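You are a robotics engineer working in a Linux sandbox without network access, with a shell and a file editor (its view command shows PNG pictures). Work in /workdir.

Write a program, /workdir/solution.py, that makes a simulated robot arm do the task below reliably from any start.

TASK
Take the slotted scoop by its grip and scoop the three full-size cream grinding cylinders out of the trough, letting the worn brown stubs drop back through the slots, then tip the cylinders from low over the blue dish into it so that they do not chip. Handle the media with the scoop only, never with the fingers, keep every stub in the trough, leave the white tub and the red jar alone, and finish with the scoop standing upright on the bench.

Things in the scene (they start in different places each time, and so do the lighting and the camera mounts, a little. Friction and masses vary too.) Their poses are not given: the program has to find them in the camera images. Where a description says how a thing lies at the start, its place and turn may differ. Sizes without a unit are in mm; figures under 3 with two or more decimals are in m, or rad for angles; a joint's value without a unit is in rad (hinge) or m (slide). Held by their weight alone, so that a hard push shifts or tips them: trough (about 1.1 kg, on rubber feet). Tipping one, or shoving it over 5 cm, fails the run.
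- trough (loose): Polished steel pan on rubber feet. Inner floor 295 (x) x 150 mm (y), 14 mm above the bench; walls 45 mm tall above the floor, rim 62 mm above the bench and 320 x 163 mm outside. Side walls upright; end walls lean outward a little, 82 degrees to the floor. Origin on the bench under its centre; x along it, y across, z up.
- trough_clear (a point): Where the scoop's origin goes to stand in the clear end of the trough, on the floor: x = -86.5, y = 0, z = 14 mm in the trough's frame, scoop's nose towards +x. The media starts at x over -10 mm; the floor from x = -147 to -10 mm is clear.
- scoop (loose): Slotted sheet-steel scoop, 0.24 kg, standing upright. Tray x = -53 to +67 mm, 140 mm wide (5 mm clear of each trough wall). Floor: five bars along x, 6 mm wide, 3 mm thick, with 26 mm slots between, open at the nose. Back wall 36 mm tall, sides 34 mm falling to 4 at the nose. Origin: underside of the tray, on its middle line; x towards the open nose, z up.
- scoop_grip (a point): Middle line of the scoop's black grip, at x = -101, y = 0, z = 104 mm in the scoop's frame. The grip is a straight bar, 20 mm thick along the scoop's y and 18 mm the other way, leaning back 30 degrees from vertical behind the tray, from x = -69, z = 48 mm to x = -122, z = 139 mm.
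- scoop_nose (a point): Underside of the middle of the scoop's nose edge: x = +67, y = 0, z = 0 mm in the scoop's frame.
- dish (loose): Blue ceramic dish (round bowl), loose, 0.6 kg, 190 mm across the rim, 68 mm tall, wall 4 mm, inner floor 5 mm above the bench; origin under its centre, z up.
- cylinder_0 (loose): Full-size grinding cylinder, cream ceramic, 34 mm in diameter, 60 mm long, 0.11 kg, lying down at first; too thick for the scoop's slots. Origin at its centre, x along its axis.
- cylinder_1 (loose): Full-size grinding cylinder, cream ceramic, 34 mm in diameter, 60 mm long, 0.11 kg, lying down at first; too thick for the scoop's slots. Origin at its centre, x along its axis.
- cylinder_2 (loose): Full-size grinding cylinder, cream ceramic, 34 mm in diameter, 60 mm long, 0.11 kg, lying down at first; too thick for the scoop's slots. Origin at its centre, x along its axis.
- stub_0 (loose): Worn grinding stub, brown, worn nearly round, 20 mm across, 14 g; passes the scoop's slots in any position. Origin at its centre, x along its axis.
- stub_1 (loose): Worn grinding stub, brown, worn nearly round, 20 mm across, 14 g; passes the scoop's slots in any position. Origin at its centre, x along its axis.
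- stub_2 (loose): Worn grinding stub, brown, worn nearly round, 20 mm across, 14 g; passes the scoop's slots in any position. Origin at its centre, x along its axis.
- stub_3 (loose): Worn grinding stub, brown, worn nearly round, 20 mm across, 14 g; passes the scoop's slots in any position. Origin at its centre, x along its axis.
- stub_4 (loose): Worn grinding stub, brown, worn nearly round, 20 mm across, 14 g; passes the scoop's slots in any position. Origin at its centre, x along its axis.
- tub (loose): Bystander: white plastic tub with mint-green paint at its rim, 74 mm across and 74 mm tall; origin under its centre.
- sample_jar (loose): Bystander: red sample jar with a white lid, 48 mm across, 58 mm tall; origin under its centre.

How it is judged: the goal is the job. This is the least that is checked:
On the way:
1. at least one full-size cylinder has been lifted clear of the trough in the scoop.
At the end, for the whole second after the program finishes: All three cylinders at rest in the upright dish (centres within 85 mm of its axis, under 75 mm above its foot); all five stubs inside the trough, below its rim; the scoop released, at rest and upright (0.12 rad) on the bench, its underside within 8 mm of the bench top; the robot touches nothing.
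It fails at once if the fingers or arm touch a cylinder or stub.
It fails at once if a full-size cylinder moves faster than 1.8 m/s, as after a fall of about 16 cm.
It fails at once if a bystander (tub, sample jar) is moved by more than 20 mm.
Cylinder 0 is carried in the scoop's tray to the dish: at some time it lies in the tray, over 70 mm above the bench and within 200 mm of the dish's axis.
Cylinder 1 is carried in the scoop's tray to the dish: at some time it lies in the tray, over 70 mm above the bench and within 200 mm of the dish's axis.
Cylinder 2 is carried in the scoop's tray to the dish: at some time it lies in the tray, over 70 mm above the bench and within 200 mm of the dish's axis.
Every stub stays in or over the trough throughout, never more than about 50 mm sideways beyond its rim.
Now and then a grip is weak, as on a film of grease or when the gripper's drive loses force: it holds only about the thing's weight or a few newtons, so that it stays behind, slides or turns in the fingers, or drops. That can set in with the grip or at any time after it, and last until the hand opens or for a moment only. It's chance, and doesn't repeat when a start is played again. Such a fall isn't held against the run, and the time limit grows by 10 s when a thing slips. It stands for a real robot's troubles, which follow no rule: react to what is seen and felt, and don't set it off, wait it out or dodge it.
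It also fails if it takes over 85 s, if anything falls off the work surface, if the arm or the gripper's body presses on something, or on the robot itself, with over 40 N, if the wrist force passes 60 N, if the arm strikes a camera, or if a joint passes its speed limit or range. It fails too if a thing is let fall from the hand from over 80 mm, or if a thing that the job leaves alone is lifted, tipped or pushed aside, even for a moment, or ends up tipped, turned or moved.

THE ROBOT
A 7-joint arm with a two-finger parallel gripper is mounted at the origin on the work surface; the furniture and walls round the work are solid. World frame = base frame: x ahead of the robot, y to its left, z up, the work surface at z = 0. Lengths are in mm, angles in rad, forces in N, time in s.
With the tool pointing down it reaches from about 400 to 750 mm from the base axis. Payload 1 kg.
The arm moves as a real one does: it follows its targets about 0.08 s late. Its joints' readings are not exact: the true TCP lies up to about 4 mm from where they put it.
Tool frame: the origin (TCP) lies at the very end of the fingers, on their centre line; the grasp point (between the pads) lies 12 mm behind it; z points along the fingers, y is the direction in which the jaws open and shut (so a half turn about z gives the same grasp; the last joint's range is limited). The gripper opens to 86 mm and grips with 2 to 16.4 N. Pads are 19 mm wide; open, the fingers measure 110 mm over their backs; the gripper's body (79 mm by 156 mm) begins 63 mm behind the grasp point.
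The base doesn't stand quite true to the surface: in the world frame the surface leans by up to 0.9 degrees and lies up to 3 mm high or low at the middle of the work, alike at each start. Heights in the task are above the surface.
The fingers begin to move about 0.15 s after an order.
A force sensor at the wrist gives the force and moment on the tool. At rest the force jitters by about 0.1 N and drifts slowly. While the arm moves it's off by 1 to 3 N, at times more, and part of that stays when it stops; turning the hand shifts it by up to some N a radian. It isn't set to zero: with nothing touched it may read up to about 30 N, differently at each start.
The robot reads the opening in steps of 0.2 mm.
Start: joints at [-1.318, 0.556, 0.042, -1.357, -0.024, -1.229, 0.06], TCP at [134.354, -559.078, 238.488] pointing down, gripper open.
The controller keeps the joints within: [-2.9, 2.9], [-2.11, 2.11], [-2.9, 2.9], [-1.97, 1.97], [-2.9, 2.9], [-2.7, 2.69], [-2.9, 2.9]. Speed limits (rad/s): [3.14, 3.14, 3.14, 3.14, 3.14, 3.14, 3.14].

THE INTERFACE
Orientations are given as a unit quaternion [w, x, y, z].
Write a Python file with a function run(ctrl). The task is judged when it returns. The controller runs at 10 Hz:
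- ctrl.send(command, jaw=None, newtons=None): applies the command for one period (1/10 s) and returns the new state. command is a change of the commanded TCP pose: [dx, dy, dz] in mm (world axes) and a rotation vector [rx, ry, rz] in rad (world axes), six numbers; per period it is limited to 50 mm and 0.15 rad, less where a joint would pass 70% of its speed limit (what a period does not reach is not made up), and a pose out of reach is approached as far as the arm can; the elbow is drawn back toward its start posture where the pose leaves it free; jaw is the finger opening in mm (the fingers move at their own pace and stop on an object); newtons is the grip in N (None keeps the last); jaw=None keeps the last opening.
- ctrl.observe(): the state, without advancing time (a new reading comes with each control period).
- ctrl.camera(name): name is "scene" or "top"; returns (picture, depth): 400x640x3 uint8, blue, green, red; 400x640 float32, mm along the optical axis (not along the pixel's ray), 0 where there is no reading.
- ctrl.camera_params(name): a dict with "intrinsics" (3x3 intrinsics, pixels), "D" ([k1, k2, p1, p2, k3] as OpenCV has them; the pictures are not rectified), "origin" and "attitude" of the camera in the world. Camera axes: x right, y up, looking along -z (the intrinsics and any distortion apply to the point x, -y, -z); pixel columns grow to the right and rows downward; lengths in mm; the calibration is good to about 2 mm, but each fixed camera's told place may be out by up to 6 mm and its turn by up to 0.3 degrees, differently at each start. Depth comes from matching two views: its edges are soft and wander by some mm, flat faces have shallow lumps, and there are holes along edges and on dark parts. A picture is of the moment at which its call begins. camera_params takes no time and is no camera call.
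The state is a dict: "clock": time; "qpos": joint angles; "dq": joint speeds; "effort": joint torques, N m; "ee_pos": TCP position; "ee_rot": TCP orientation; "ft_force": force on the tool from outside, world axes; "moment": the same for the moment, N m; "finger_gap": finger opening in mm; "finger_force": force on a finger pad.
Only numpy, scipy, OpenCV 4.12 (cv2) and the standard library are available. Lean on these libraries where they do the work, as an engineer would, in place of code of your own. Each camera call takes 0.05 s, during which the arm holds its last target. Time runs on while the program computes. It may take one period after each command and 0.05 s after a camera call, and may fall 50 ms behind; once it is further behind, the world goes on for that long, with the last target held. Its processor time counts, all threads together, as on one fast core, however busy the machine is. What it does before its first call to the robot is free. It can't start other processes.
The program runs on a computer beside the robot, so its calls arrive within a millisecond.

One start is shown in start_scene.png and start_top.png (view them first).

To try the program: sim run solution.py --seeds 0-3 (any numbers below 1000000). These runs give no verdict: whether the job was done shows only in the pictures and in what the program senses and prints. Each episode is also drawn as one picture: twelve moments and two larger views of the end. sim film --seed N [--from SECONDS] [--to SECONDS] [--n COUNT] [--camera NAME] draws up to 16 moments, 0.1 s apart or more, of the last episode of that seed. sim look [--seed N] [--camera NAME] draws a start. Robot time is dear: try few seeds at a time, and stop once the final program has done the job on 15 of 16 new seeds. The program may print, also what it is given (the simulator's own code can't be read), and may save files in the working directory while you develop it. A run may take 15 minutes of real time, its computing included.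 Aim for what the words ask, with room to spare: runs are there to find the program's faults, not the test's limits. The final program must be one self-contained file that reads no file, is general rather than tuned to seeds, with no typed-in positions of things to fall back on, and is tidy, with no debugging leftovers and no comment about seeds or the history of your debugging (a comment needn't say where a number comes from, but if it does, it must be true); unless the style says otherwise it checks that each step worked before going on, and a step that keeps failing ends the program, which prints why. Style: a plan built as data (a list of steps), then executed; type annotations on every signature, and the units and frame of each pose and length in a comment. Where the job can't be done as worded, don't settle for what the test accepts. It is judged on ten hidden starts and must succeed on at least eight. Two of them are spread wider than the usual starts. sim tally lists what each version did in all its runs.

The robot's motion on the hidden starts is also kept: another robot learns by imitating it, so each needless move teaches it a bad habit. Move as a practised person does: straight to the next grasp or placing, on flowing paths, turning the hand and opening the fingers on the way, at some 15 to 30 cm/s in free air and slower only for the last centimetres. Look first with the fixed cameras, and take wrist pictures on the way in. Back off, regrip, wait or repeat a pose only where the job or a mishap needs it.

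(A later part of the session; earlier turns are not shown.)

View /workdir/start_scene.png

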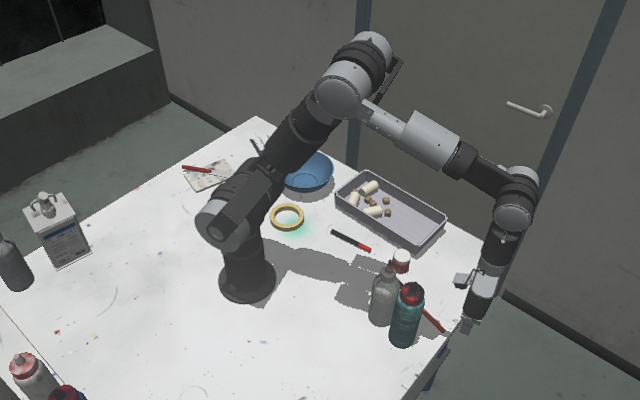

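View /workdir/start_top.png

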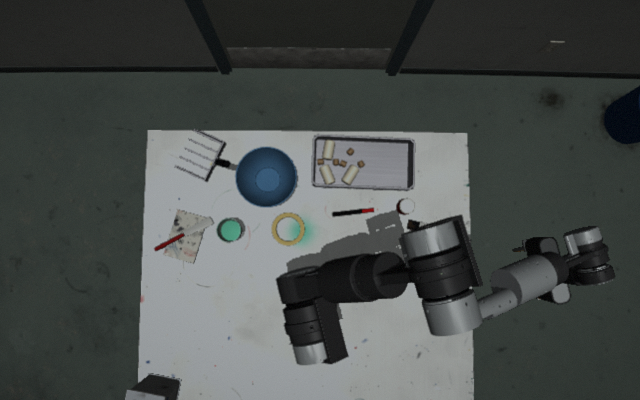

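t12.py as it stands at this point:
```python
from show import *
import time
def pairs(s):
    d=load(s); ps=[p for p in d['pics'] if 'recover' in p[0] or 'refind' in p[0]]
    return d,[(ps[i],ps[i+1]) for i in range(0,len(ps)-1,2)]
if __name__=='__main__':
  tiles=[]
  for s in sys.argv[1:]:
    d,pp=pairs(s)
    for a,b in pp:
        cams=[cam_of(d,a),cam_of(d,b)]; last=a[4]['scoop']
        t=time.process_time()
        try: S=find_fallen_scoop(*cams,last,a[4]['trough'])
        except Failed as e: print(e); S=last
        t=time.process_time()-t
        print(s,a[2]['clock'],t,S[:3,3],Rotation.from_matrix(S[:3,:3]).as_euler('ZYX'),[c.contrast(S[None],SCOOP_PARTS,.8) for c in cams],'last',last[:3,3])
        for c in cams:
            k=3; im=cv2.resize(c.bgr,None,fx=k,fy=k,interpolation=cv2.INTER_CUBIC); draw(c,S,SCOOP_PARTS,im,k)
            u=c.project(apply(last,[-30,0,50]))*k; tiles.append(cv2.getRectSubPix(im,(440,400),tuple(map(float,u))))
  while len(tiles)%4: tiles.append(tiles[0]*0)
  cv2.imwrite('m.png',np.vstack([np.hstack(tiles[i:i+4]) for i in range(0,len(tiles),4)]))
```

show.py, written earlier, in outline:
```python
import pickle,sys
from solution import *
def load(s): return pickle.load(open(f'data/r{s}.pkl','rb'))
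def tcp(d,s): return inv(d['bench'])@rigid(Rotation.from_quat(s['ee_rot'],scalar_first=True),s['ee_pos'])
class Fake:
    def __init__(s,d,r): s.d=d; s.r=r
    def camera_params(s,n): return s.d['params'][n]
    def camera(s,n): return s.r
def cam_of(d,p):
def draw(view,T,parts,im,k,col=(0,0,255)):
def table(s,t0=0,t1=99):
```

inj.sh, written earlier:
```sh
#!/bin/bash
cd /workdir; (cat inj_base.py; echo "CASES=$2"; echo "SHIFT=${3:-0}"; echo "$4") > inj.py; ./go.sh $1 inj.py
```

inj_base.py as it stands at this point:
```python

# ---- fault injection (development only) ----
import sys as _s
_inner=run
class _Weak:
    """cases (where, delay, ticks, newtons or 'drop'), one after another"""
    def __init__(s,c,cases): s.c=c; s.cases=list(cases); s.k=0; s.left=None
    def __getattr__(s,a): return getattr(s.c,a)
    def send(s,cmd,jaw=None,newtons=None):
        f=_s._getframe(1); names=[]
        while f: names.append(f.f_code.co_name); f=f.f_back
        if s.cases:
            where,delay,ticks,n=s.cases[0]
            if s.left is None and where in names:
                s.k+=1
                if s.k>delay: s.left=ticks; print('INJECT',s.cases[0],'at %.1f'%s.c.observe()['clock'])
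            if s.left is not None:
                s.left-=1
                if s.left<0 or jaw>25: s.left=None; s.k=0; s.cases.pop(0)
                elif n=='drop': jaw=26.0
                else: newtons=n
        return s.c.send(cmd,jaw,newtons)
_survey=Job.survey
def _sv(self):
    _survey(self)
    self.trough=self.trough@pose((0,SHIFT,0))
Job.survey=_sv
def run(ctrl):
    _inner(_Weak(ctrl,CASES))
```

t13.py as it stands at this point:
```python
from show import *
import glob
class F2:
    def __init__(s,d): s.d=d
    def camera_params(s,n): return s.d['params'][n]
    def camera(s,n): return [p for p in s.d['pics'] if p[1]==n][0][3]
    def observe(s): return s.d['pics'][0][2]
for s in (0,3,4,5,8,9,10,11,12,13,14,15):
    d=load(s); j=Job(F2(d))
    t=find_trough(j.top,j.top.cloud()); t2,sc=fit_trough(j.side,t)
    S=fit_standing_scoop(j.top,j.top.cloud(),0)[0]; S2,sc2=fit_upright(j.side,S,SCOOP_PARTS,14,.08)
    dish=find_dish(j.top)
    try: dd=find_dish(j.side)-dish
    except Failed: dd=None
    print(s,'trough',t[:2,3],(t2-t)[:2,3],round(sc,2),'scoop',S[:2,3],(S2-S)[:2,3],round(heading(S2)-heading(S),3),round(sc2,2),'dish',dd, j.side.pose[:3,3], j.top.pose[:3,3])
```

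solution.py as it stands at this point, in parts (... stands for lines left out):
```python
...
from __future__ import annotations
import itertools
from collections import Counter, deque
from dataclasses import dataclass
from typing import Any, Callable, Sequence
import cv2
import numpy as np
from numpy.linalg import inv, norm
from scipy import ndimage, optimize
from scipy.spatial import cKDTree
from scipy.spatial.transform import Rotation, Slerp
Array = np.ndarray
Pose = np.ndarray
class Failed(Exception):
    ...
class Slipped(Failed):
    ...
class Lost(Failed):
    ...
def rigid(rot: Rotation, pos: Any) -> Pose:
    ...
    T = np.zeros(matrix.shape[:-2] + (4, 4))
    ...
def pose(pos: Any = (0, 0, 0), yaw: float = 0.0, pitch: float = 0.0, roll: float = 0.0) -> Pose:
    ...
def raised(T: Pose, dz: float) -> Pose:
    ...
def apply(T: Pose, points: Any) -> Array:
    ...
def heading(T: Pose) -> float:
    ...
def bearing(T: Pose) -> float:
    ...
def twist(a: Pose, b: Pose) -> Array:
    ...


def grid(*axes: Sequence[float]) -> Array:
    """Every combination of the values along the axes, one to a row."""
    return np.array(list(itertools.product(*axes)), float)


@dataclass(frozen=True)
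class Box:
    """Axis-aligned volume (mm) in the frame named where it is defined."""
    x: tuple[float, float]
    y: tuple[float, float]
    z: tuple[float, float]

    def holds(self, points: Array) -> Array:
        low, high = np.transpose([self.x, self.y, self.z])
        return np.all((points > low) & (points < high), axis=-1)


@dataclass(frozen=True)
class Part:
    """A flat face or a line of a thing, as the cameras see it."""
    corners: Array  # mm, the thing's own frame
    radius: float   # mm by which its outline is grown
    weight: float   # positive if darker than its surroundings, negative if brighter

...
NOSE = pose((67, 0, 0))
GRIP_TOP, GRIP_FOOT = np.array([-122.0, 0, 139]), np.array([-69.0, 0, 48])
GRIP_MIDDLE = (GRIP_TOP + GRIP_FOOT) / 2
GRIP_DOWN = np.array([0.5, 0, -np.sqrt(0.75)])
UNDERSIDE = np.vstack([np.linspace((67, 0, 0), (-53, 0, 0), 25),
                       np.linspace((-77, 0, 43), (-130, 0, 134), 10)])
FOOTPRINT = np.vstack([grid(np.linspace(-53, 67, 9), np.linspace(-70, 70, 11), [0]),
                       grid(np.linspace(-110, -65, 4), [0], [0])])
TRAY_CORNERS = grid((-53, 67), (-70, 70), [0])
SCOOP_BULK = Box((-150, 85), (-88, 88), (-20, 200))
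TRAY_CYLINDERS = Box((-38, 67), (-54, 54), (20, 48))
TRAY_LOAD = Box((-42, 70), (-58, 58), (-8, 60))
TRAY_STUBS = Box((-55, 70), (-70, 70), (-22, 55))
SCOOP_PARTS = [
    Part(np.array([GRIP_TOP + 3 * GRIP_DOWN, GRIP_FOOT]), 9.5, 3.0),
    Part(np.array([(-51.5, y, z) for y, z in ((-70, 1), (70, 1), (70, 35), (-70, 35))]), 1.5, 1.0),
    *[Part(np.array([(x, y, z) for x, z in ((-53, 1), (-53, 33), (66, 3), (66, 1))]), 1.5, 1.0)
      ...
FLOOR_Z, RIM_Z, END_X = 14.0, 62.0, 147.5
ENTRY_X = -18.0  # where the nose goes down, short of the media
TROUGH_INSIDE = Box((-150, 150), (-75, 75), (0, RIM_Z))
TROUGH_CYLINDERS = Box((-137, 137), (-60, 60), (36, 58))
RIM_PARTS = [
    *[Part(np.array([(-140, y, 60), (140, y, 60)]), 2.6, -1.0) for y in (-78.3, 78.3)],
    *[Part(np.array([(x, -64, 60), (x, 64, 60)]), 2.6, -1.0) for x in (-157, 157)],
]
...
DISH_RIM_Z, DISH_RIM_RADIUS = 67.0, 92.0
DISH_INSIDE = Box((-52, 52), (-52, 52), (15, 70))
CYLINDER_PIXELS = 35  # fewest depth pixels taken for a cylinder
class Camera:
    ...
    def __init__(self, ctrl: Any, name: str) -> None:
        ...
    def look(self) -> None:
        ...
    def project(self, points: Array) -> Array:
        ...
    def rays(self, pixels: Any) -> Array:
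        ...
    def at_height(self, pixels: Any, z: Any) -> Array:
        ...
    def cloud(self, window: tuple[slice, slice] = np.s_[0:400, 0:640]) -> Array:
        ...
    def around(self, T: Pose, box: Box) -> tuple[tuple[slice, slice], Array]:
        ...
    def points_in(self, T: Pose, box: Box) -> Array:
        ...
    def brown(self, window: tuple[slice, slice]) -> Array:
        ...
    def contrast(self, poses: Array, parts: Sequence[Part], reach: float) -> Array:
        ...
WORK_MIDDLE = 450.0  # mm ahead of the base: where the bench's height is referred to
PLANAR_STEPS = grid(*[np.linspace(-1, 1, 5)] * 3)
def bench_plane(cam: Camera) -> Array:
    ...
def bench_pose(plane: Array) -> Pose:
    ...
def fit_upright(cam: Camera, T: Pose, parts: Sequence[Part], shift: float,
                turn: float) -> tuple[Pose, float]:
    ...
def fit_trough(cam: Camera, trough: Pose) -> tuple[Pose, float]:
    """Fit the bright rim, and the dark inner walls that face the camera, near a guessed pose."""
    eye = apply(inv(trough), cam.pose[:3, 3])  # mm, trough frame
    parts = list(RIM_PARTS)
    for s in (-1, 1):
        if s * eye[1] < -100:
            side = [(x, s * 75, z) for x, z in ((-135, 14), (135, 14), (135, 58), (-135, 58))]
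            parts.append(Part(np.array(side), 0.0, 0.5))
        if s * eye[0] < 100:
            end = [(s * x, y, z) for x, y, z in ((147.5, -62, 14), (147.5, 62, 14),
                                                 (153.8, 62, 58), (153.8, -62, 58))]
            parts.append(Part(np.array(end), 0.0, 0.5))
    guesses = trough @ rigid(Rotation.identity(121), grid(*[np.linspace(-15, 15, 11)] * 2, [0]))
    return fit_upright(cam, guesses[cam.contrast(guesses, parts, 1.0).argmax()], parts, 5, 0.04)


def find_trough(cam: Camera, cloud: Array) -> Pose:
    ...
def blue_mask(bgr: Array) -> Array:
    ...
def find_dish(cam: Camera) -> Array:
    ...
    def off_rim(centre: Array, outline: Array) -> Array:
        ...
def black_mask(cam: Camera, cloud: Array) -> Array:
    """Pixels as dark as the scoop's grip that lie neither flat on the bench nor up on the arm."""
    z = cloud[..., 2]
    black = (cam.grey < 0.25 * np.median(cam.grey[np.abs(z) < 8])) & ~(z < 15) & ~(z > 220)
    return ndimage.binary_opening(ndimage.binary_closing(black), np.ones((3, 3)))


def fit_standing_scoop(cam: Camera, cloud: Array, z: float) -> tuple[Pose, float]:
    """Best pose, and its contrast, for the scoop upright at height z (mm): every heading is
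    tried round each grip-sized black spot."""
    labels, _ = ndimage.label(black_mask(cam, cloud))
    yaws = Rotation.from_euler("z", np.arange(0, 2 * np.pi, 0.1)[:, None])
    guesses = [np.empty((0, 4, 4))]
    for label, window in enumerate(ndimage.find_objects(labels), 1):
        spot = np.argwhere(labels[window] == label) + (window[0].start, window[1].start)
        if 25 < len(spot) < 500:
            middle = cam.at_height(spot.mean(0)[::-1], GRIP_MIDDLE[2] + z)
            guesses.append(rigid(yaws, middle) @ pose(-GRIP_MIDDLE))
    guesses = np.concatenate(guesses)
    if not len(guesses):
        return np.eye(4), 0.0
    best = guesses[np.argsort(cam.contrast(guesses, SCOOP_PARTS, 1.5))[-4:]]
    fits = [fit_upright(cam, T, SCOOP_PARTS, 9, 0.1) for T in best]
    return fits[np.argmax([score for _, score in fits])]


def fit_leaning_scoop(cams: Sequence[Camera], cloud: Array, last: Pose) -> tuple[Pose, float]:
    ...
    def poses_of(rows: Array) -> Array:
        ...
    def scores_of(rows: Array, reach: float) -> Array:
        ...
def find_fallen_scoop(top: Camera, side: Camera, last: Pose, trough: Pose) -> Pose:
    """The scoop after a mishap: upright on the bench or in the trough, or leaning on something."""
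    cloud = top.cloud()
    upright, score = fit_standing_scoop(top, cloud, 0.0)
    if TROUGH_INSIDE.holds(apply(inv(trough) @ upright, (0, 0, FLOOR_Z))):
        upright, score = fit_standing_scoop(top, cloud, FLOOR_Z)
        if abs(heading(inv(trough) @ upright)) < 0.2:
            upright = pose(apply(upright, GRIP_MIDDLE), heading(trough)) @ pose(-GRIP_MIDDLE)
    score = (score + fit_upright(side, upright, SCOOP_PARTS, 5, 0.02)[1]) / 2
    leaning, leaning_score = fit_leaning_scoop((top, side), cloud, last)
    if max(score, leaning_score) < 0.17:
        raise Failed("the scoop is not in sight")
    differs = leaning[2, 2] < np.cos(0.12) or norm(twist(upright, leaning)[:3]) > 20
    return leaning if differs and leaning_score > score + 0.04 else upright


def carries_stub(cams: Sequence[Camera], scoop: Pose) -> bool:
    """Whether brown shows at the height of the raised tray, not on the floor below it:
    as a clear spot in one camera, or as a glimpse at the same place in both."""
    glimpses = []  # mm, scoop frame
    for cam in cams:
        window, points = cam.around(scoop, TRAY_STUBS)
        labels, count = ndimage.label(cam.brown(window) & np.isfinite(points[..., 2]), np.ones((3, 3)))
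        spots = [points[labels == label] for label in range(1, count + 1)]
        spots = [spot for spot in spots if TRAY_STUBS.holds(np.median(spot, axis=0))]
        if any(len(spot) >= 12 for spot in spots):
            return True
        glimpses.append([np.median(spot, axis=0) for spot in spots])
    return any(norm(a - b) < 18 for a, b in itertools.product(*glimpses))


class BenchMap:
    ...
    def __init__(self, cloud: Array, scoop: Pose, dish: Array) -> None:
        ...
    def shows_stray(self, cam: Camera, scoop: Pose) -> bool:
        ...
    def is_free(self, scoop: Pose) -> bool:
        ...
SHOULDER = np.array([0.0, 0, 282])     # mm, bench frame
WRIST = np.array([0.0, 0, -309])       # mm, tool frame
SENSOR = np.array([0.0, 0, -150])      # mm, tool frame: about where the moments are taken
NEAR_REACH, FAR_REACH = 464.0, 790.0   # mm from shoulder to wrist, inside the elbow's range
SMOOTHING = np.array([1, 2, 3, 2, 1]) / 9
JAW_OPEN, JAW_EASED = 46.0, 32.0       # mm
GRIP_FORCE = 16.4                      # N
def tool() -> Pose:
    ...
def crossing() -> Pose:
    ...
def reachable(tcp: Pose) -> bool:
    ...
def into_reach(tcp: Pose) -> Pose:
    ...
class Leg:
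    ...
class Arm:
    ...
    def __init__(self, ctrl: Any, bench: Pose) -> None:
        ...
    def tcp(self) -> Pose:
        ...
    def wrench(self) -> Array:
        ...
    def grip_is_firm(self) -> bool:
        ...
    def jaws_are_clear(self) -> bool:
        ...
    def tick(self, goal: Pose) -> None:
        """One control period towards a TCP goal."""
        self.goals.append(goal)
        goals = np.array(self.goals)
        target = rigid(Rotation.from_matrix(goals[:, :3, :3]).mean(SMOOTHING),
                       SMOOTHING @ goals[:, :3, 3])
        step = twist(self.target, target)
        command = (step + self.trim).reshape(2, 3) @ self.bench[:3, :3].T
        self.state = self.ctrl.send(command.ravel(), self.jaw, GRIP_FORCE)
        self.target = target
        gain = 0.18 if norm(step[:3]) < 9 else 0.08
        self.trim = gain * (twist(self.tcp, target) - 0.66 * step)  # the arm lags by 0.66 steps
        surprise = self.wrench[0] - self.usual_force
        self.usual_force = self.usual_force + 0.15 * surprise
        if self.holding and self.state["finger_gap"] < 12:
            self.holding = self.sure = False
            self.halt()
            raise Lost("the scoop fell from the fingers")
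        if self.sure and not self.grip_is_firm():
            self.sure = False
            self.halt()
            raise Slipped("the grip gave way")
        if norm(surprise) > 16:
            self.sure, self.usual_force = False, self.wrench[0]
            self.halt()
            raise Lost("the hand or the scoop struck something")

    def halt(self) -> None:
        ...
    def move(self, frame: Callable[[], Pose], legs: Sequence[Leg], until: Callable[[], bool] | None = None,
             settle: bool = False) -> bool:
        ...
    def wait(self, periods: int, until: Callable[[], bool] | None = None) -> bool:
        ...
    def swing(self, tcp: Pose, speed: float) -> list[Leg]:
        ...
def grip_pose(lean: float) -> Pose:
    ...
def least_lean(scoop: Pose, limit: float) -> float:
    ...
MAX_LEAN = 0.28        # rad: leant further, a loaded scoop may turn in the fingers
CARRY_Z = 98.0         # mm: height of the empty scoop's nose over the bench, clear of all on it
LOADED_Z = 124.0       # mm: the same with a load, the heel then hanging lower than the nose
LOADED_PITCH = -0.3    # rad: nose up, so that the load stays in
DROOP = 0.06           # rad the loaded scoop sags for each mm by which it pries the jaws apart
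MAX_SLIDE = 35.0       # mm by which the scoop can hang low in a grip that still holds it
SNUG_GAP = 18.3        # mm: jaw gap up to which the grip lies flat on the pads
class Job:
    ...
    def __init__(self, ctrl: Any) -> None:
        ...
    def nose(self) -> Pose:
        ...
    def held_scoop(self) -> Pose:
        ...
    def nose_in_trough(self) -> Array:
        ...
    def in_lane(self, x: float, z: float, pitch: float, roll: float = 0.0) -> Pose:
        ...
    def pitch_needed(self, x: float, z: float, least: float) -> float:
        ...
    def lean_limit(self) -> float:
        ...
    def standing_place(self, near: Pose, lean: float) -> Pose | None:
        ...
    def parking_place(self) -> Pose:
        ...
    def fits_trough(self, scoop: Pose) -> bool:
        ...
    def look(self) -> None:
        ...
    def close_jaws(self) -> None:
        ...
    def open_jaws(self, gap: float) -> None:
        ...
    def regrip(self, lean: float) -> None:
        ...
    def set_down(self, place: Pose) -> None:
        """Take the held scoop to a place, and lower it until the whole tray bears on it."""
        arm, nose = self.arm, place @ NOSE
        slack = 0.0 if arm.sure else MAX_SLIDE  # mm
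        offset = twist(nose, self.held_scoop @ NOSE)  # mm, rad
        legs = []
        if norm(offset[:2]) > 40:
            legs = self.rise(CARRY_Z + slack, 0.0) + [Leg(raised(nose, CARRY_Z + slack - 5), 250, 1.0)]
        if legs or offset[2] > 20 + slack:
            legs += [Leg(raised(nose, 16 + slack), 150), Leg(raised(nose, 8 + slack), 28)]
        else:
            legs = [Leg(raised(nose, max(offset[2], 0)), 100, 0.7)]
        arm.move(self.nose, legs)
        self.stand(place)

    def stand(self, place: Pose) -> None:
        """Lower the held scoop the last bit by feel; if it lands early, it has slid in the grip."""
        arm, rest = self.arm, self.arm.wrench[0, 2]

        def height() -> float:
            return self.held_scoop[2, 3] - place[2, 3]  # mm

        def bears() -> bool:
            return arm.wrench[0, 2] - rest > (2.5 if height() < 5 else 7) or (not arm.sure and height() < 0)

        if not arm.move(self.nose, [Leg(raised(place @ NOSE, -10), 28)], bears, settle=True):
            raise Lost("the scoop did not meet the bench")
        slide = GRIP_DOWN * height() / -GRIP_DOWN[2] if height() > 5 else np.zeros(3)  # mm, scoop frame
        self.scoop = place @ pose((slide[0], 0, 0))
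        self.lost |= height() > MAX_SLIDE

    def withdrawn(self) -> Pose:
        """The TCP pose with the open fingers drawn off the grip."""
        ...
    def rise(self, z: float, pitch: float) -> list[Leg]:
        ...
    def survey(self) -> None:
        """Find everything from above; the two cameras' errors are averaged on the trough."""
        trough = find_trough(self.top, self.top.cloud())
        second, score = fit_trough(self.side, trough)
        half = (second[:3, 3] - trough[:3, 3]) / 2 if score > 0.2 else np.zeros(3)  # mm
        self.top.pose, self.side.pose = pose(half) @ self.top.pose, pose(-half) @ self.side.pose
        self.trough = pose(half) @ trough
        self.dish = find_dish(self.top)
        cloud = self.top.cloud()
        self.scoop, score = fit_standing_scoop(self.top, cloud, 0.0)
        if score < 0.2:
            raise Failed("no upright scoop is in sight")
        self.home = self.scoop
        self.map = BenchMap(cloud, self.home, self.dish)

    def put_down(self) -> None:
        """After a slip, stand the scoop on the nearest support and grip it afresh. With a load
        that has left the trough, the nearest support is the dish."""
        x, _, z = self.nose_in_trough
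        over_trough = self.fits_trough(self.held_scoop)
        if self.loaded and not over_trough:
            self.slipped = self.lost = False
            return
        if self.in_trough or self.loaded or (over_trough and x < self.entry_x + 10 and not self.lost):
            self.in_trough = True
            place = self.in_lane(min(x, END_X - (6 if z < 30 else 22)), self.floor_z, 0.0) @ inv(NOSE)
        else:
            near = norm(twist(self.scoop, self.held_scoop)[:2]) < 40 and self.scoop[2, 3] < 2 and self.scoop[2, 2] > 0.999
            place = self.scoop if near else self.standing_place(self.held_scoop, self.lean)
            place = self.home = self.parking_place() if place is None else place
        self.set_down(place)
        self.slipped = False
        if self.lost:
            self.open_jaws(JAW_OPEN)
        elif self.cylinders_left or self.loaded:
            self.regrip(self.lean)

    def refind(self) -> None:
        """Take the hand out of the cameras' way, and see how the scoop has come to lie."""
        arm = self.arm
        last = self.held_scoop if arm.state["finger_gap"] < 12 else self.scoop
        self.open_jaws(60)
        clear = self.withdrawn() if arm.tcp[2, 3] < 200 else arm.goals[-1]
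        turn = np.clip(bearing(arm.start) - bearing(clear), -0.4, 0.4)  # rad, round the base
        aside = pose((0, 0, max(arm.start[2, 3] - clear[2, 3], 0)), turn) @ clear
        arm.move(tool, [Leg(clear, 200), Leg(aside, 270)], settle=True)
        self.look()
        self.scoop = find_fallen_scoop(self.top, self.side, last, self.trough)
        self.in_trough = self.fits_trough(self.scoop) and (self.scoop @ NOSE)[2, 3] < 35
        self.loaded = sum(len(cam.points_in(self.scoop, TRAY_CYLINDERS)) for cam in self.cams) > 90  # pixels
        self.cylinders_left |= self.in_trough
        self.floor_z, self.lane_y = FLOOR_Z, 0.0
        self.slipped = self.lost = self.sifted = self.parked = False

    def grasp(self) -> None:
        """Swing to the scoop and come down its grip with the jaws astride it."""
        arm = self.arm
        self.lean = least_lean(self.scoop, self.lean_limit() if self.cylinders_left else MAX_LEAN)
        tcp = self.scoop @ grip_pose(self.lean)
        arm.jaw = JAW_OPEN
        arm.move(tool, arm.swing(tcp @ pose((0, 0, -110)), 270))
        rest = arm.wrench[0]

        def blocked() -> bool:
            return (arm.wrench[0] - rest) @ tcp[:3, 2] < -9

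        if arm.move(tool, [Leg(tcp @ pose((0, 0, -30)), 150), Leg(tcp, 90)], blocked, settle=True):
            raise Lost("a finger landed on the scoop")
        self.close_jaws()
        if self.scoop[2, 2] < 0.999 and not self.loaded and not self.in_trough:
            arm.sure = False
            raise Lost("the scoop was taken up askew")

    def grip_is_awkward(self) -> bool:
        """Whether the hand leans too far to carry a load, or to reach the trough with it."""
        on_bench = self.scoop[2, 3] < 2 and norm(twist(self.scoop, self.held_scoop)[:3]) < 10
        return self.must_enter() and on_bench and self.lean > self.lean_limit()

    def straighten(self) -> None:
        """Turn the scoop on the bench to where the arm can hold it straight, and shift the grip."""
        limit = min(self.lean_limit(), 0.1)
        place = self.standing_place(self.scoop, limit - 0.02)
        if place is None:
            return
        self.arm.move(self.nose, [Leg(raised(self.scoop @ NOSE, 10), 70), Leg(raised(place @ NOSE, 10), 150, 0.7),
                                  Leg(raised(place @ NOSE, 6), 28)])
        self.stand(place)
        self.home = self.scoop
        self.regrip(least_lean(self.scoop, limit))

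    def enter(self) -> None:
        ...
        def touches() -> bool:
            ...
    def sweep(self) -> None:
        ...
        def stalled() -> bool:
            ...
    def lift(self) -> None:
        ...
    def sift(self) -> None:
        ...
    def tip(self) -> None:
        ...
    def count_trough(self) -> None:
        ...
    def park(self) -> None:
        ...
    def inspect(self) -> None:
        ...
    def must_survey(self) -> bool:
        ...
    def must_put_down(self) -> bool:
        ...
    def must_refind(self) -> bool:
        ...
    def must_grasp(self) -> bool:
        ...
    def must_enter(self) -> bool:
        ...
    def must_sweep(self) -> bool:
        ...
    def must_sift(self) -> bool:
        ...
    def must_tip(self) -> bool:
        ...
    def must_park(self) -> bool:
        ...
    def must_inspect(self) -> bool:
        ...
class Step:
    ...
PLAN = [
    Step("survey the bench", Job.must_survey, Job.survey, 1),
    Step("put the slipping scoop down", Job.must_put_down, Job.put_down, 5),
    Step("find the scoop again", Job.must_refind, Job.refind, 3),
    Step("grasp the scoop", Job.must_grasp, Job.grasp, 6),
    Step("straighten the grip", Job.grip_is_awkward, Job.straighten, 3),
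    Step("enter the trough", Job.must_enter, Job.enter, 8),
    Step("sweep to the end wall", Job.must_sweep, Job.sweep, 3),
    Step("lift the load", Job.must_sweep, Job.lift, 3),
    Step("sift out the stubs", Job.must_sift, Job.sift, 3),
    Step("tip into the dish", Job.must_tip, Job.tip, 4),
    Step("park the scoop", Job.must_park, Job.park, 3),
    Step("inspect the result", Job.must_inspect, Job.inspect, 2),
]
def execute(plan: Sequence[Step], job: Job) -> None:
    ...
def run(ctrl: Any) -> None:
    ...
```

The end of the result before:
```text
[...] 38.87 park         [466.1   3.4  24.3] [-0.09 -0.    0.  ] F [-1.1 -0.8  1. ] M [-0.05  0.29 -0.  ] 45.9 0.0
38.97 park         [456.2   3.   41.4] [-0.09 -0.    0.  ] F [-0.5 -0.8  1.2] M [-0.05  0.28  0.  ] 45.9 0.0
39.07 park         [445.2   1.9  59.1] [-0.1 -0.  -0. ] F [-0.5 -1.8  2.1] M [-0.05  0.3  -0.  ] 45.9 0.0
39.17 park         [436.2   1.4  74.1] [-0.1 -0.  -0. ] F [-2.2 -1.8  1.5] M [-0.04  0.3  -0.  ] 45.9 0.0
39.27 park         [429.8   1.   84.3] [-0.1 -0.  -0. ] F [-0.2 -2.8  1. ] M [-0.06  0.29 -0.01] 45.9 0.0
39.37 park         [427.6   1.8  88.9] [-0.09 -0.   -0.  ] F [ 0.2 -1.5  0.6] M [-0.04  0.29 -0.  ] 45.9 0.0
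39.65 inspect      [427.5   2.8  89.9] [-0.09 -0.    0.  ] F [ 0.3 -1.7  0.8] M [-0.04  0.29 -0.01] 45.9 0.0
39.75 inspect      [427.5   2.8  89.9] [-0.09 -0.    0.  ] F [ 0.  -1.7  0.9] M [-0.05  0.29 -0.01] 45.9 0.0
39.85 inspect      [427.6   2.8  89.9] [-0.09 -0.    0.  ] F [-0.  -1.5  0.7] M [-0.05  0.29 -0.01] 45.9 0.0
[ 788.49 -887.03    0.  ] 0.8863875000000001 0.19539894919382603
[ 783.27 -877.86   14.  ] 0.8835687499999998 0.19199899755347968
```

```bash
cd /workdir && python3 - <<'E'
s=open('solution.py').read()
def rep(a,b,n=1):
    global s
    assert s.count(a)==n,(s.count(a),a)
    s=s.replace(a,b)
def between(a,b,new):
    global s
    i=s.index(a); j=s.index(b,i); s=s[:i]+new+s[j:]
rep('''def fit_standing_scoop(cam: Camera, cloud: Array, z: float) -> tuple[Pose, float]:
    """Best pose, and its contrast, for the scoop upright at height z (mm): every heading is
    tried round each grip-sized black spot."""''','''def fit_standing_scoop(cam: Camera, cloud: Array) -> tuple[Pose, float]:
    """Best pose, and its contrast, for the scoop standing on the bench: every heading is tried
    round each grip-sized black spot."""''')
rep('GRIP_MIDDLE[2] + z)','GRIP_MIDDLE[2])')
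rep('fit_standing_scoop(self.top, cloud, 0.0)','fit_standing_scoop(self.top, cloud)')
between('    upright, score = fit_standing_scoop(top, cloud, 0.0)','    score = (score +','''    upright, score = fit_standing_scoop(top, cloud)
    lane = trough @ shifts(np.arange(-90, 90, 3), (-4, 0, 4), [FLOOR_Z])
    sunk, sunk_score = fit_upright(top, lane[top.contrast(lane, SCOOP_PARTS, 1.2).argmax()], SCOOP_PARTS, 2, 0.01)
    if sunk_score > score or norm(twist(sunk, upright)[:2]) < 25:
        upright, score = sunk, sunk_score
''')
rep('''    guesses = trough @ rigid(Rotation.identity(121), grid(*[np.linspace(-15, 15, 11)] * 2, [0]))
''','''    guesses = trough @ shifts(*[np.linspace(-15, 15, 11)] * 2, [0])
''')
rep('''@dataclass(frozen=True)
class Box:''','''def shifts(*axes: Sequence[float]) -> Array:
    """A stack of unturned poses, one for every combination of the x, y and z values (mm)."""
    positions = grid(*axes)
    return rigid(Rotation.identity(len(positions)), positions)


@dataclass(frozen=True)
class Box:''')
between('        surprise = self.wrench[0]','    def move(','''        self.watch(fast=norm(step[:3]) > 12)

    def watch(self, fast: bool) -> None:
        """Raise if the grip or the wrist force shows trouble. A slow move is halted; a fast one
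        runs out, since a jerk would throw the scoop or its load."""
        surprise = self.wrench[0] - self.usual_force
        self.usual_force = self.usual_force + 0.15 * surprise
        if self.holding and self.state["finger_gap"] < 12:
            self.holding, trouble = False, Lost("the scoop fell from the fingers")
        elif norm(surprise) > 16:
            self.usual_force, trouble = self.wrench[0], Lost("the hand or the scoop struck something")
            self.goals.extend([self.target] * len(SMOOTHING))
        elif self.sure and not self.grip_is_firm():
            trouble = Slipped("the grip gave way")
        else:
            return
        self.sure = False
        if not fast:
            self.halt()
        raise trouble

    def halt(self) -> None:
        self.goals.extend([self.tcp] * len(SMOOTHING))
        self.trim[:] = 0

''')
between('    def put_down(','    def refind(','''    def put_down(self) -> None:
        """After a slip, stand the scoop on the nearest support and grip it afresh. On the way to
        the dish, or back from it, carrying on is as short a way to a support."""
        held, (x, _, z) = self.held_scoop, self.nose_in_trough
        over_trough = self.fits_trough(held)
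        if not over_trough and (self.loaded or not self.cylinders_left):
            self.slipped = self.lost = False
            return
        if self.in_trough or self.loaded or (over_trough and x < self.entry_x + 10 and not self.lost):
            self.in_trough = True
            place = self.in_lane(min(x, END_X - (6 if z < 30 else 22)), self.floor_z, 0.0) @ inv(NOSE)
        else:
            place = self.parking_place()
        self.set_down(place)
        self.slipped = False
        if self.lost:
            self.open_jaws(JAW_OPEN)
        else:
            self.regrip(self.lean)

''')
rep('''        self.cylinders_left |= self.in_trough
        self.floor_z, self.lane_y = FLOOR_Z, 0.0
        self.slipped = self.lost = self.sifted = self.parked = False
''','''        self.cylinders_left |= self.in_trough
        stands = stands_on_bench(self.scoop)
        if stands:
            self.home = self.scoop
        self.parked = stands and not self.loaded and not self.cylinders_left
        self.floor_z, self.lane_y = FLOOR_Z, 0.0
        self.slipped = self.lost = self.sifted = False
''')
rep('''        if self.scoop[2, 2] < 0.999 and not self.loaded and not self.in_trough:
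''','''        if not (stands_on_bench(self.scoop) or self.in_trough or self.loaded):
''')
rep('''on_bench = self.scoop[2, 3] < 2 and norm(''','''on_bench = stands_on_bench(self.scoop) and norm(''')
rep('''def carries_stub(''','''def stands_on_bench(scoop: Pose) -> bool:
    return bool(scoop[2, 3] < 2 and scoop[2, 2] > 0.999)


def carries_stub(''')
rep('''        self.scoop = place @ pose((slide[0], 0, 0))
        self.lost |= height() > MAX_SLIDE
''','''        self.scoop = place @ pose((slide[0], 0, 0))
        self.lost |= height() > MAX_SLIDE
        if stands_on_bench(place):
            self.home = self.scoop
''')
rep('''        self.stand(place)
        self.home = self.scoop
        self.regrip''','''        self.stand(place)
        self.regrip''')
open('solution.py','w').write(s)
t=open('inj_base.py').read()
t=t.replace("Job.survey=_sv","PLAN[0]=Step('survey',Job.must_survey,_sv,1)")
open('inj_base.py','w').write(t)
E
sed -i "s/j.top.cloud(),0)/j.top.cloud())/" t13.py; python3 t12.py 4 3_1 3
./inj.sh 10 "[('enter',14,3,'drop'),('lift',12,3,'drop'),('park',6,3,'drop')]" 0; sim film --seed 10 --from 5 --to 50 --n 16 --camera top
```

```text
the scoop is not in sight
4 12.3333 1.6008260520000002 [ 404.74 -336.42   10.86] [ 1.47  0.09 -0.  ] [array([0.01]), array([0.25])] last [ 404.74 -336.42   10.86]
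4 18.5083 1.273078898 [ 400.01 -322.74   14.  ] [1.44 0.   0.  ] [array([0.33]), array([0.26])] last [ 484.46 -334.57  -34.06]
3_1 7.525 1.2011289420000004 [472.89  74.1    0.  ] [1.21 0.   0.  ] [array([0.47]), array([0.18])] last [467.99  70.09   2.65]
3_1 22.0167 1.2105931319999996 [497.59  69.18   0.  ] [1.12 0.   0.  ] [array([0.45]), array([0.08])] last [477.57  65.02  21.03]
3 34.3167 0.9943921370000002 [442.05 179.1    0.  ] [1.57 0.   0.  ] [array([0.52]), array([0.31])] last [461.45 176.48   0.  ]
seed 10: ran (16.68 s, 1.58 s of it while the program computed)
  peaks : {'wrist_N': 34.58, 'joint_speed': 0.35}
    INJECT ('enter', 14, 3, 'drop') at 6.1
    6.3 s, enter the trough: the grip gave way
    6.7 s, put the slipping scoop down: the scoop fell from the fingers
    10.8 s, grasp the scoop: the hand or the scoop struck something
    10.9 s, find the scoop again: the hand or the scoop struck something
    11.1 s, find the scoop again: the hand or the scoop struck something
    15.1 s, grasp the scoop: the hand or the scoop struck something
    15.3 s, find the scoop again: the hand or the scoop struck something
    Giving up: could not find the scoop again.
    lean 0.00 floor 14.0 wall 147.5 lane 0.0 rec 2098_228_14208 gap 17.9..60.0 q4 -1.71..-0.47 q7 -0.76..0.06 q3 0.04..0.87
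1 run
picture: /workdir/pics/part_5_10.png
```

```bash
cd /workdir && python3 t12.py 10; sim film --seed 10 --from 6 --to 16 --n 16 --camera scene; python3 -c "
from show import *
table(10,6,17)" | cut -c1-130
```

View /workdir/m.png

```text
10 8.4333 0.33781001300000013 [ 448.3  -130.64    0.  ] [1.56 0.   0.  ] [array([0.31]), array([-0.05])] last [451.83 123.54   0.  ]
10 13.3 0.8154349309999998 [ 432.95 -107.4   103.03] [ 1.73 -1.11 -0.  ] [array([0.49]), array([0.06])] last [ 438.94 -108.59   65.17]
picture: /workdir/pics/part_6_10.png
6.03 enter        [312.9  31.7 101. ] [0.31 0.05 0.  ] F [10.9 -2.   3.9] M [-0.14  0.86 -0.04] 17.9 16.4
6.13 enter        [286.5  28.5 101.7] [0.28 0.06 0.  ] F [ 7.5 -1.   1.2] M [-0.13  0.83 -0.05] 17.9 16.4
6.23 enter        [260.5  26.3 101.5] [0.26 0.06 0.  ] F [ 7.2 -1.4  2.3] M [-0.07  0.84 -0.04] 17.9 16.4
6.33 enter        [235.3  24.  102.1] [0.24 0.07 0.  ] F [10.2 -2.2  3.2] M [ 0.02  0.47 -0.07] 21.7 0.1
6.43 own/set_down [209.2  21.  102.1] [0.21 0.08 0.  ] F [ 7.5 -0.5  6.6] M [ 0.07  0.43 -0.08] 25.5 0.0
6.53 own/set_down [187.2  19.6 103. ] [0.19 0.09 0.  ] F [ 8.9 -1.3  4.6] M [ 0.05  0.5  -0.06] 26.0 0.0
6.63 own/set_down [172.7  18.8 106.2] [0.18 0.08 0.01] F [ 9.8 -2.8  4.6] M [ 0.03  0.49 -0.11] 22.0 0.0
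6.73 own/set_down [163.6  20.5 111.7] [0.17 0.07 0.01] F [ 8.  -1.7  4.7] M [ 0.05  0.54 -0.09] 6.5 0.0
6.83 nd/open_jaws [159.2  20.4 113.9] [0.17 0.07 0.01] F [ 6.3 -1.4  5. ] M [ 0.05  0.66 -0.07] 0.9 0.0
6.93 nd/open_jaws [162.4  17.6 112.2] [0.17 0.07 0.01] F [ 8.8 -3.2  5.7] M [-0.05  0.43 -0.14] 4.5 0.0
7.03 nd/open_jaws [161.4  20.2 110.7] [0.17 0.07 0.01] F [ 8.3 -2.3  5.2] M [ 0.05  0.52 -0.08] 20.1 0.0
7.13 nd/open_jaws [162.4  21.  110.1] [0.17 0.07 0.01] F [ 8.5 -2.   4.7] M [ 0.05  0.49 -0.08] 38.0 0.0
7.23 nd/open_jaws [164.4  21.1 109.8] [0.17 0.07 0.01] F [ 8.5 -2.1  4.8] M [ 0.03  0.47 -0.09] 55.0 0.0
7.33 refind       [164.3  21.4 110.4] [0.17 0.07 0.01] F [ 8.6 -1.8  5.6] M [ 0.05  0.5  -0.09] 59.3 0.0
7.43 refind       [164.   21.4 112. ] [0.17 0.07 0.01] F [ 9.2 -2.1  4.6] M [ 0.    0.43 -0.12] 59.9 0.0
7.53 refind       [156.7  23.  113.7] [0.15 0.07 0.01] F [10.2 -2.3  6.8] M [-0.01  0.41 -0.13] 60.0 0.0
7.63 refind       [138.8  28.  116. ] [0.11 0.08 0.01] F [ 8.3 -2.5  5.6] M [ 0.05  0.46 -0.12] 60.0 0.0
7.73 refind       [118.2  34.7 119.1] [0.06 0.08 0.01] F [ 7.4 -1.7  7.3] M [ 0.09  0.48 -0.13] 60.0 0.0
7.83 refind       [ 98.7  42.7 122.4] [0.01 0.07 0.01] F [ 7.6 -2.6  6.2] M [ 0.11  0.48 -0.15] 60.0 0.0
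7.93 refind       [ 79.   51.3 125.4] [-0.04  0.07  0.02] F [ 6.5 -1.3  5.5] M [ 0.15  0.47 -0.18] 60.0 0.0
8.03 refind       [ 57.6  57.4 129.3] [-0.09  0.07  0.02] F [ 7.3 -1.3  4.5] M [ 0.15  0.46 -0.19] 60.0 0.0
8.13 refind       [ 35.5  63.5 133.8] [-0.14  0.07  0.01] F [10.5 -0.3  5.4] M [ 0.19  0.48 -0.2 ] 60.0 0.0
8.23 refind       [ 16.1  68.9 138.3] [-0.18  0.08  0.01] F [9.2 0.8 6.1] M [ 0.23  0.48 -0.21] 60.0 0.0
8.33 refind       [  2.8  72.4 140.7] [-0.21  0.08  0.01] F [ 8.4 -0.2  5.8] M [ 0.23  0.48 -0.22] 60.0 0.0
8.43 refind       [ -2.8  73.1 140.9] [-0.23  0.08  0.01] F [ 8.5 -1.2  5.5] M [ 0.23  0.47 -0.23] 60.0 0.0
9.50 grasp        [ -2.9  71.2 140.7] [-0.23  0.07  0.01] F [ 8.  -1.1  5.3] M [ 0.21  0.39 -0.21] 60.0 0.0
9.60 grasp        [  0.   69.4 140.7] [-0.22  0.05  0.01] F [ 9.6 -0.9  5.8] M [ 0.22  0.39 -0.23] 56.1 0.0
9.70 grasp        [  4.8  66.4 140.1] [-0.2   0.02  0.02] F [ 9.2 -0.1  6.2] M [ 0.26  0.4  -0.2 ] 47.3 0.0
9.80 grasp        [ 13.1  61.1 138.4] [-0.18 -0.04  0.03] F [7.6 0.5 6.8] M [ 0.22  0.44 -0.19] 46.1 0.0
9.90 grasp        [ 22.8  54.5 136.8] [-0.14 -0.12  0.04] F [10.  -2.   5.1] M [ 0.18  0.49 -0.2 ] 46.1 0.0
10.00 grasp        [ 32.7  47.7 135.4] [-0.11 -0.2   0.05] F [9.8 1.1 3.2] M [ 0.15  0.52 -0.21] 45.9 0.0
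10.10 grasp        [ 41.7  41.2 135.1] [-0.07 -0.28  0.05] F [ 7.9 -0.1  5.3] M [ 0.12  0.54 -0.18] 45.9 0.0
10.20 grasp        [ 49.9  34.5 135.5] [-0.03 -0.36  0.05] F [ 9.1 -1.3  5.5] M [ 0.1   0.55 -0.18] 45.9 0.0
10.30 grasp        [ 56.   28.  136.5] [ 0.   -0.45  0.05] F [ 8.9 -1.3  6.4] M [ 0.07  0.55 -0.17] 45.9 0.0
10.40 grasp        [ 60.8  22.  137.4] [ 0.04 -0.53  0.04] F [ 8.5 -4.5  4.7] M [ 0.05  0.57 -0.15] 45.9 0.0
10.50 grasp        [ 67.2  16.4 137.6] [ 0.08 -0.61  0.03] F [ 6.9 -2.9  4.2] M [ 0.01  0.55 -0.17] 45.9 0.0
10.60 grasp        [ 75.2  12.8 136.5] [ 0.13 -0.69  0.01] F [ 7.7 -2.8  2.9] M [-0.03  0.58 -0.16] 45.9 0.0
10.70 grasp        [ 85.9  11.6 134. ] [ 0.17 -0.76 -0.  ] F [ 9.7 -0.6  3.4] M [-0.07  0.58 -0.16] 45.9 0.0
10.80 grasp        [ 92.6  13.8 135.4] [ 0.2  -0.8  -0.02] F [-1.  -2.2 18.8] M [ 0.1   0.07 -0.05] 45.9 7.7
10.90 nd/open_jaws [ 93.5  14.3 136.9] [ 0.21 -0.8  -0.04] F [-12.1  -4.3  30.5] M [-0.01 -0.53 -0.26] 45.8 15.2
11.00 nd/open_jaws [ 95.1  15.7 140.5] [ 0.22 -0.81 -0.04] F [-1.7 -0.6 28.6] M [ 0.29 -1.04  0.15] 49.7 14.0
11.10 nd/open_jaws [ 93.1  13.6 139.3] [ 0.22 -0.82 -0.05] F [ 4.9 -6.8 24.5] M [-0.07 -1.2  -0.71] 58.5 12.3
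11.20 nd/open_jaws [ 93.7  13.9 138.8] [ 0.21 -0.81 -0.04] F [ 3.4  0.6 13. ] M [0.32 0.13 0.23] 59.7 6.6
11.30 nd/open_jaws [ 92.6  13.8 141.5] [ 0.22 -0.82 -0.06] F [10.  -1.9 16.4] M [ 0.16 -0.79 -0.24] 59.9 7.2
11.40 refind       [ 92.7  13.9 141.2] [ 0.22 -0.82 -0.05] F [ 7.6  0.2 13.3] M [ 0.25 -0.22  0.06] 59.9 6.3
11.50 refind       [ 92.2  14.4 142.2] [ 0.23 -0.82 -0.06] F [11.7 -0.4 11.9] M [ 0.19 -0.36 -0.09] 59.9 5.0
11.60 refind       [ 90.7  15.4 143.3] [ 0.23 -0.83 -0.06] F [14.8 -2.1  9.6] M [ 0.05 -0.31 -0.26] 59.9 2.9
11.70 refind       [ 84.8  17.8 144.5] [ 0.23 -0.82 -0.06] F [13.2 -2.5  7.1] M [-0.08 -0.06 -0.36] 59.9 1.8
11.80 refind       [ 74.8  24.3 147.3] [ 0.22 -0.82 -0.05] F [13.1 -2.8  7.6] M [-0.05 -0.06 -0.35] 60.0 1.7
11.90 refind       [ 65.9  32.1 150.8] [ 0.22 -0.82 -0.05] F [13.1 -2.2  8.5] M [-0.05 -0.28 -0.33] 60.0 1.7
12.00 refind       [ 57.5  38.1 154.3] [ 0.2  -0.82 -0.04] F [ 9.  -2.   3.8] M [-0.05  0.54 -0.11] 60.0 0.0
12.10 refind       [ 46.8  43.9 162.7] [ 0.19 -0.81 -0.04] F [10.1 -2.7  4.7] M [-0.06  0.5  -0.16] 60.0 0.0
12.20 refind       [ 34.3  50.  173.6] [ 0.17 -0.81 -0.05] F [ 8.3 -4.1  6. ] M [-0.04  0.5  -0.17] 60.0 0.0
12.30 refind       [ 19.2  56.9 185. ] [ 0.14 -0.81 -0.05] F [ 9.  -1.8  4. ] M [-0.01  0.5  -0.17] 60.0 0.0
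12.40 refind       [  2.7  64.8 197. ] [ 0.1  -0.81 -0.05] F [ 9.2 -0.8  6.1] M [ 0.03  0.51 -0.16] 60.0 0.0
12.50 refind       [-13.2  73.1 209.2] [ 0.06 -0.81 -0.05] F [ 8.6 -0.3  5.5] M [ 0.05  0.5  -0.17] 60.0 0.0
12.60 refind       [-28.1  81.7 221.4] [ 0.03 -0.81 -0.05] F [10.2 -1.1  4.8] M [ 0.07  0.49 -0.2 ] 60.0 0.0
12.70 refind       [-42.5  90.9 233.6] [-0.01 -0.81 -0.05] F [ 8.7 -3.1  4.2] M [ 0.11  0.5  -0.19] 60.0 0.0
12.80 refind       [-56.5 100.4 245.7] [-0.05 -0.81 -0.05] F [10.6 -4.3  5. ] M [ 0.13  0.47 -0.2 ] 60.0 0.0
12.90 refind       [-69.7 110.3 257.9] [-0.09 -0.81 -0.05] F [11.  -3.6  5.6] M [ 0.15  0.46 -0.22] 60.0 0.0
13.00 refind       [-82.2 120.5 269.7] [-0.12 -0.81 -0.05] F [10.1 -3.   4.7] M [ 0.19  0.46 -0.22] 60.0 0.0
13.10 refind       [-92.6 129.7 279.7] [-0.15 -0.81 -0.05] F [ 9.3 -0.8  5.1] M [ 0.21  0.45 -0.19] 60.0 0.0
13.20 refind       [-99.2 135.3 286.9] [-0.17 -0.81 -0.05] F [10.   0.1  5.6] M [ 0.24  0.43 -0.18] 60.0 0.0
13.30 refind       [-101.3  136.2  290.4] [-0.18 -0.82 -0.05] F [ 9.5 -1.6  5.2] M [ 0.22  0.43 -0.22] 60.0 0.0
13.98 grasp        [-100.6  134.9  292.1] [-0.17 -0.82 -0.06] F [ 9.8 -1.2  5.2] M [ 0.22  0.45 -0.23] 60.0 0.0
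14.08 grasp        [-100.4  133.6  291.8] [-0.17 -0.82 -0.06] F [ 9.  -0.8  4.7] M [ 0.22  0.45 -0.21] 56.1 0.0
14.18 grasp        [-96.5 128.3 287.9] [-0.16 -0.82 -0.06] F [ 8.  -1.1  5.5] M [ 0.21  0.36 -0.17] 47.3 0.0
14.28 grasp        [-84.3 117.3 277.2] [-0.14 -0.84 -0.04] F [10.7 -1.5  6.5] M [ 0.21  0.46 -0.2 ] 46.1 0.0
14.38 grasp        [-67.8 103.7 265.8] [-0.1  -0.87 -0.03] F [11.   0.3  4.3] M [ 0.15  0.47 -0.24] 46.1 0.0
14.48 grasp        [-51.9  91.6 254.4] [-0.07 -0.9  -0.02] F [ 9.2 -1.9  4. ] M [ 0.13  0.47 -0.22] 45.9 0.0
14.58 grasp        [-36.2  81.2 242.9] [-0.04 -0.92 -0.01] F [ 9.4 -2.5  4.3] M [ 0.1   0.47 -0.22] 45.9 0.0
14.68 grasp        [-19.6  71.6 231.7] [-0.   -0.94 -0.01] F [11.  -2.1  4.1] M [ 0.08  0.46 -0.21] 45.9 0.0
14.78 grasp        [ -2.3  63.  220.4] [ 0.03 -0.97 -0.  ] F [11.  -0.1  2.3] M [ 0.05  0.46 -0.2 ] 45.9 0.0
14.88 grasp        [ 15.5  55.6 209.2] [ 0.07 -0.99  0.  ] F [10.4 -2.5  5.5] M [ 0.03  0.46 -0.19] 45.9 0.0
14.98 grasp        [ 33.8  49.5 197.9] [ 0.1  -1.02  0.01] F [ 9.7 -2.4  5. ] M [-0.02  0.46 -0.18] 45.9 0.0
15.08 grasp        [ 51.1  47.5 191.2] [ 0.15 -1.05 -0.  ] F [-5.3 -2.1 28. ] M [ 0.42 -1.85  0.26] 45.9 9.5
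15.18 nd/open_jaws [ 58.4  49.9 192.3] [ 0.19 -1.07 -0.  ] F [-4.   4.7 37.6] M [ 1.13 -3.12  1.1 ] 44.0 15.7
15.28 nd/open_jaws [ 58.8  50.1 193. ] [ 0.2  -1.07 -0.02] F [ 7.8  5.2 38.1] M [ 1.1  -3.63  0.72] 44.2 16.3
```

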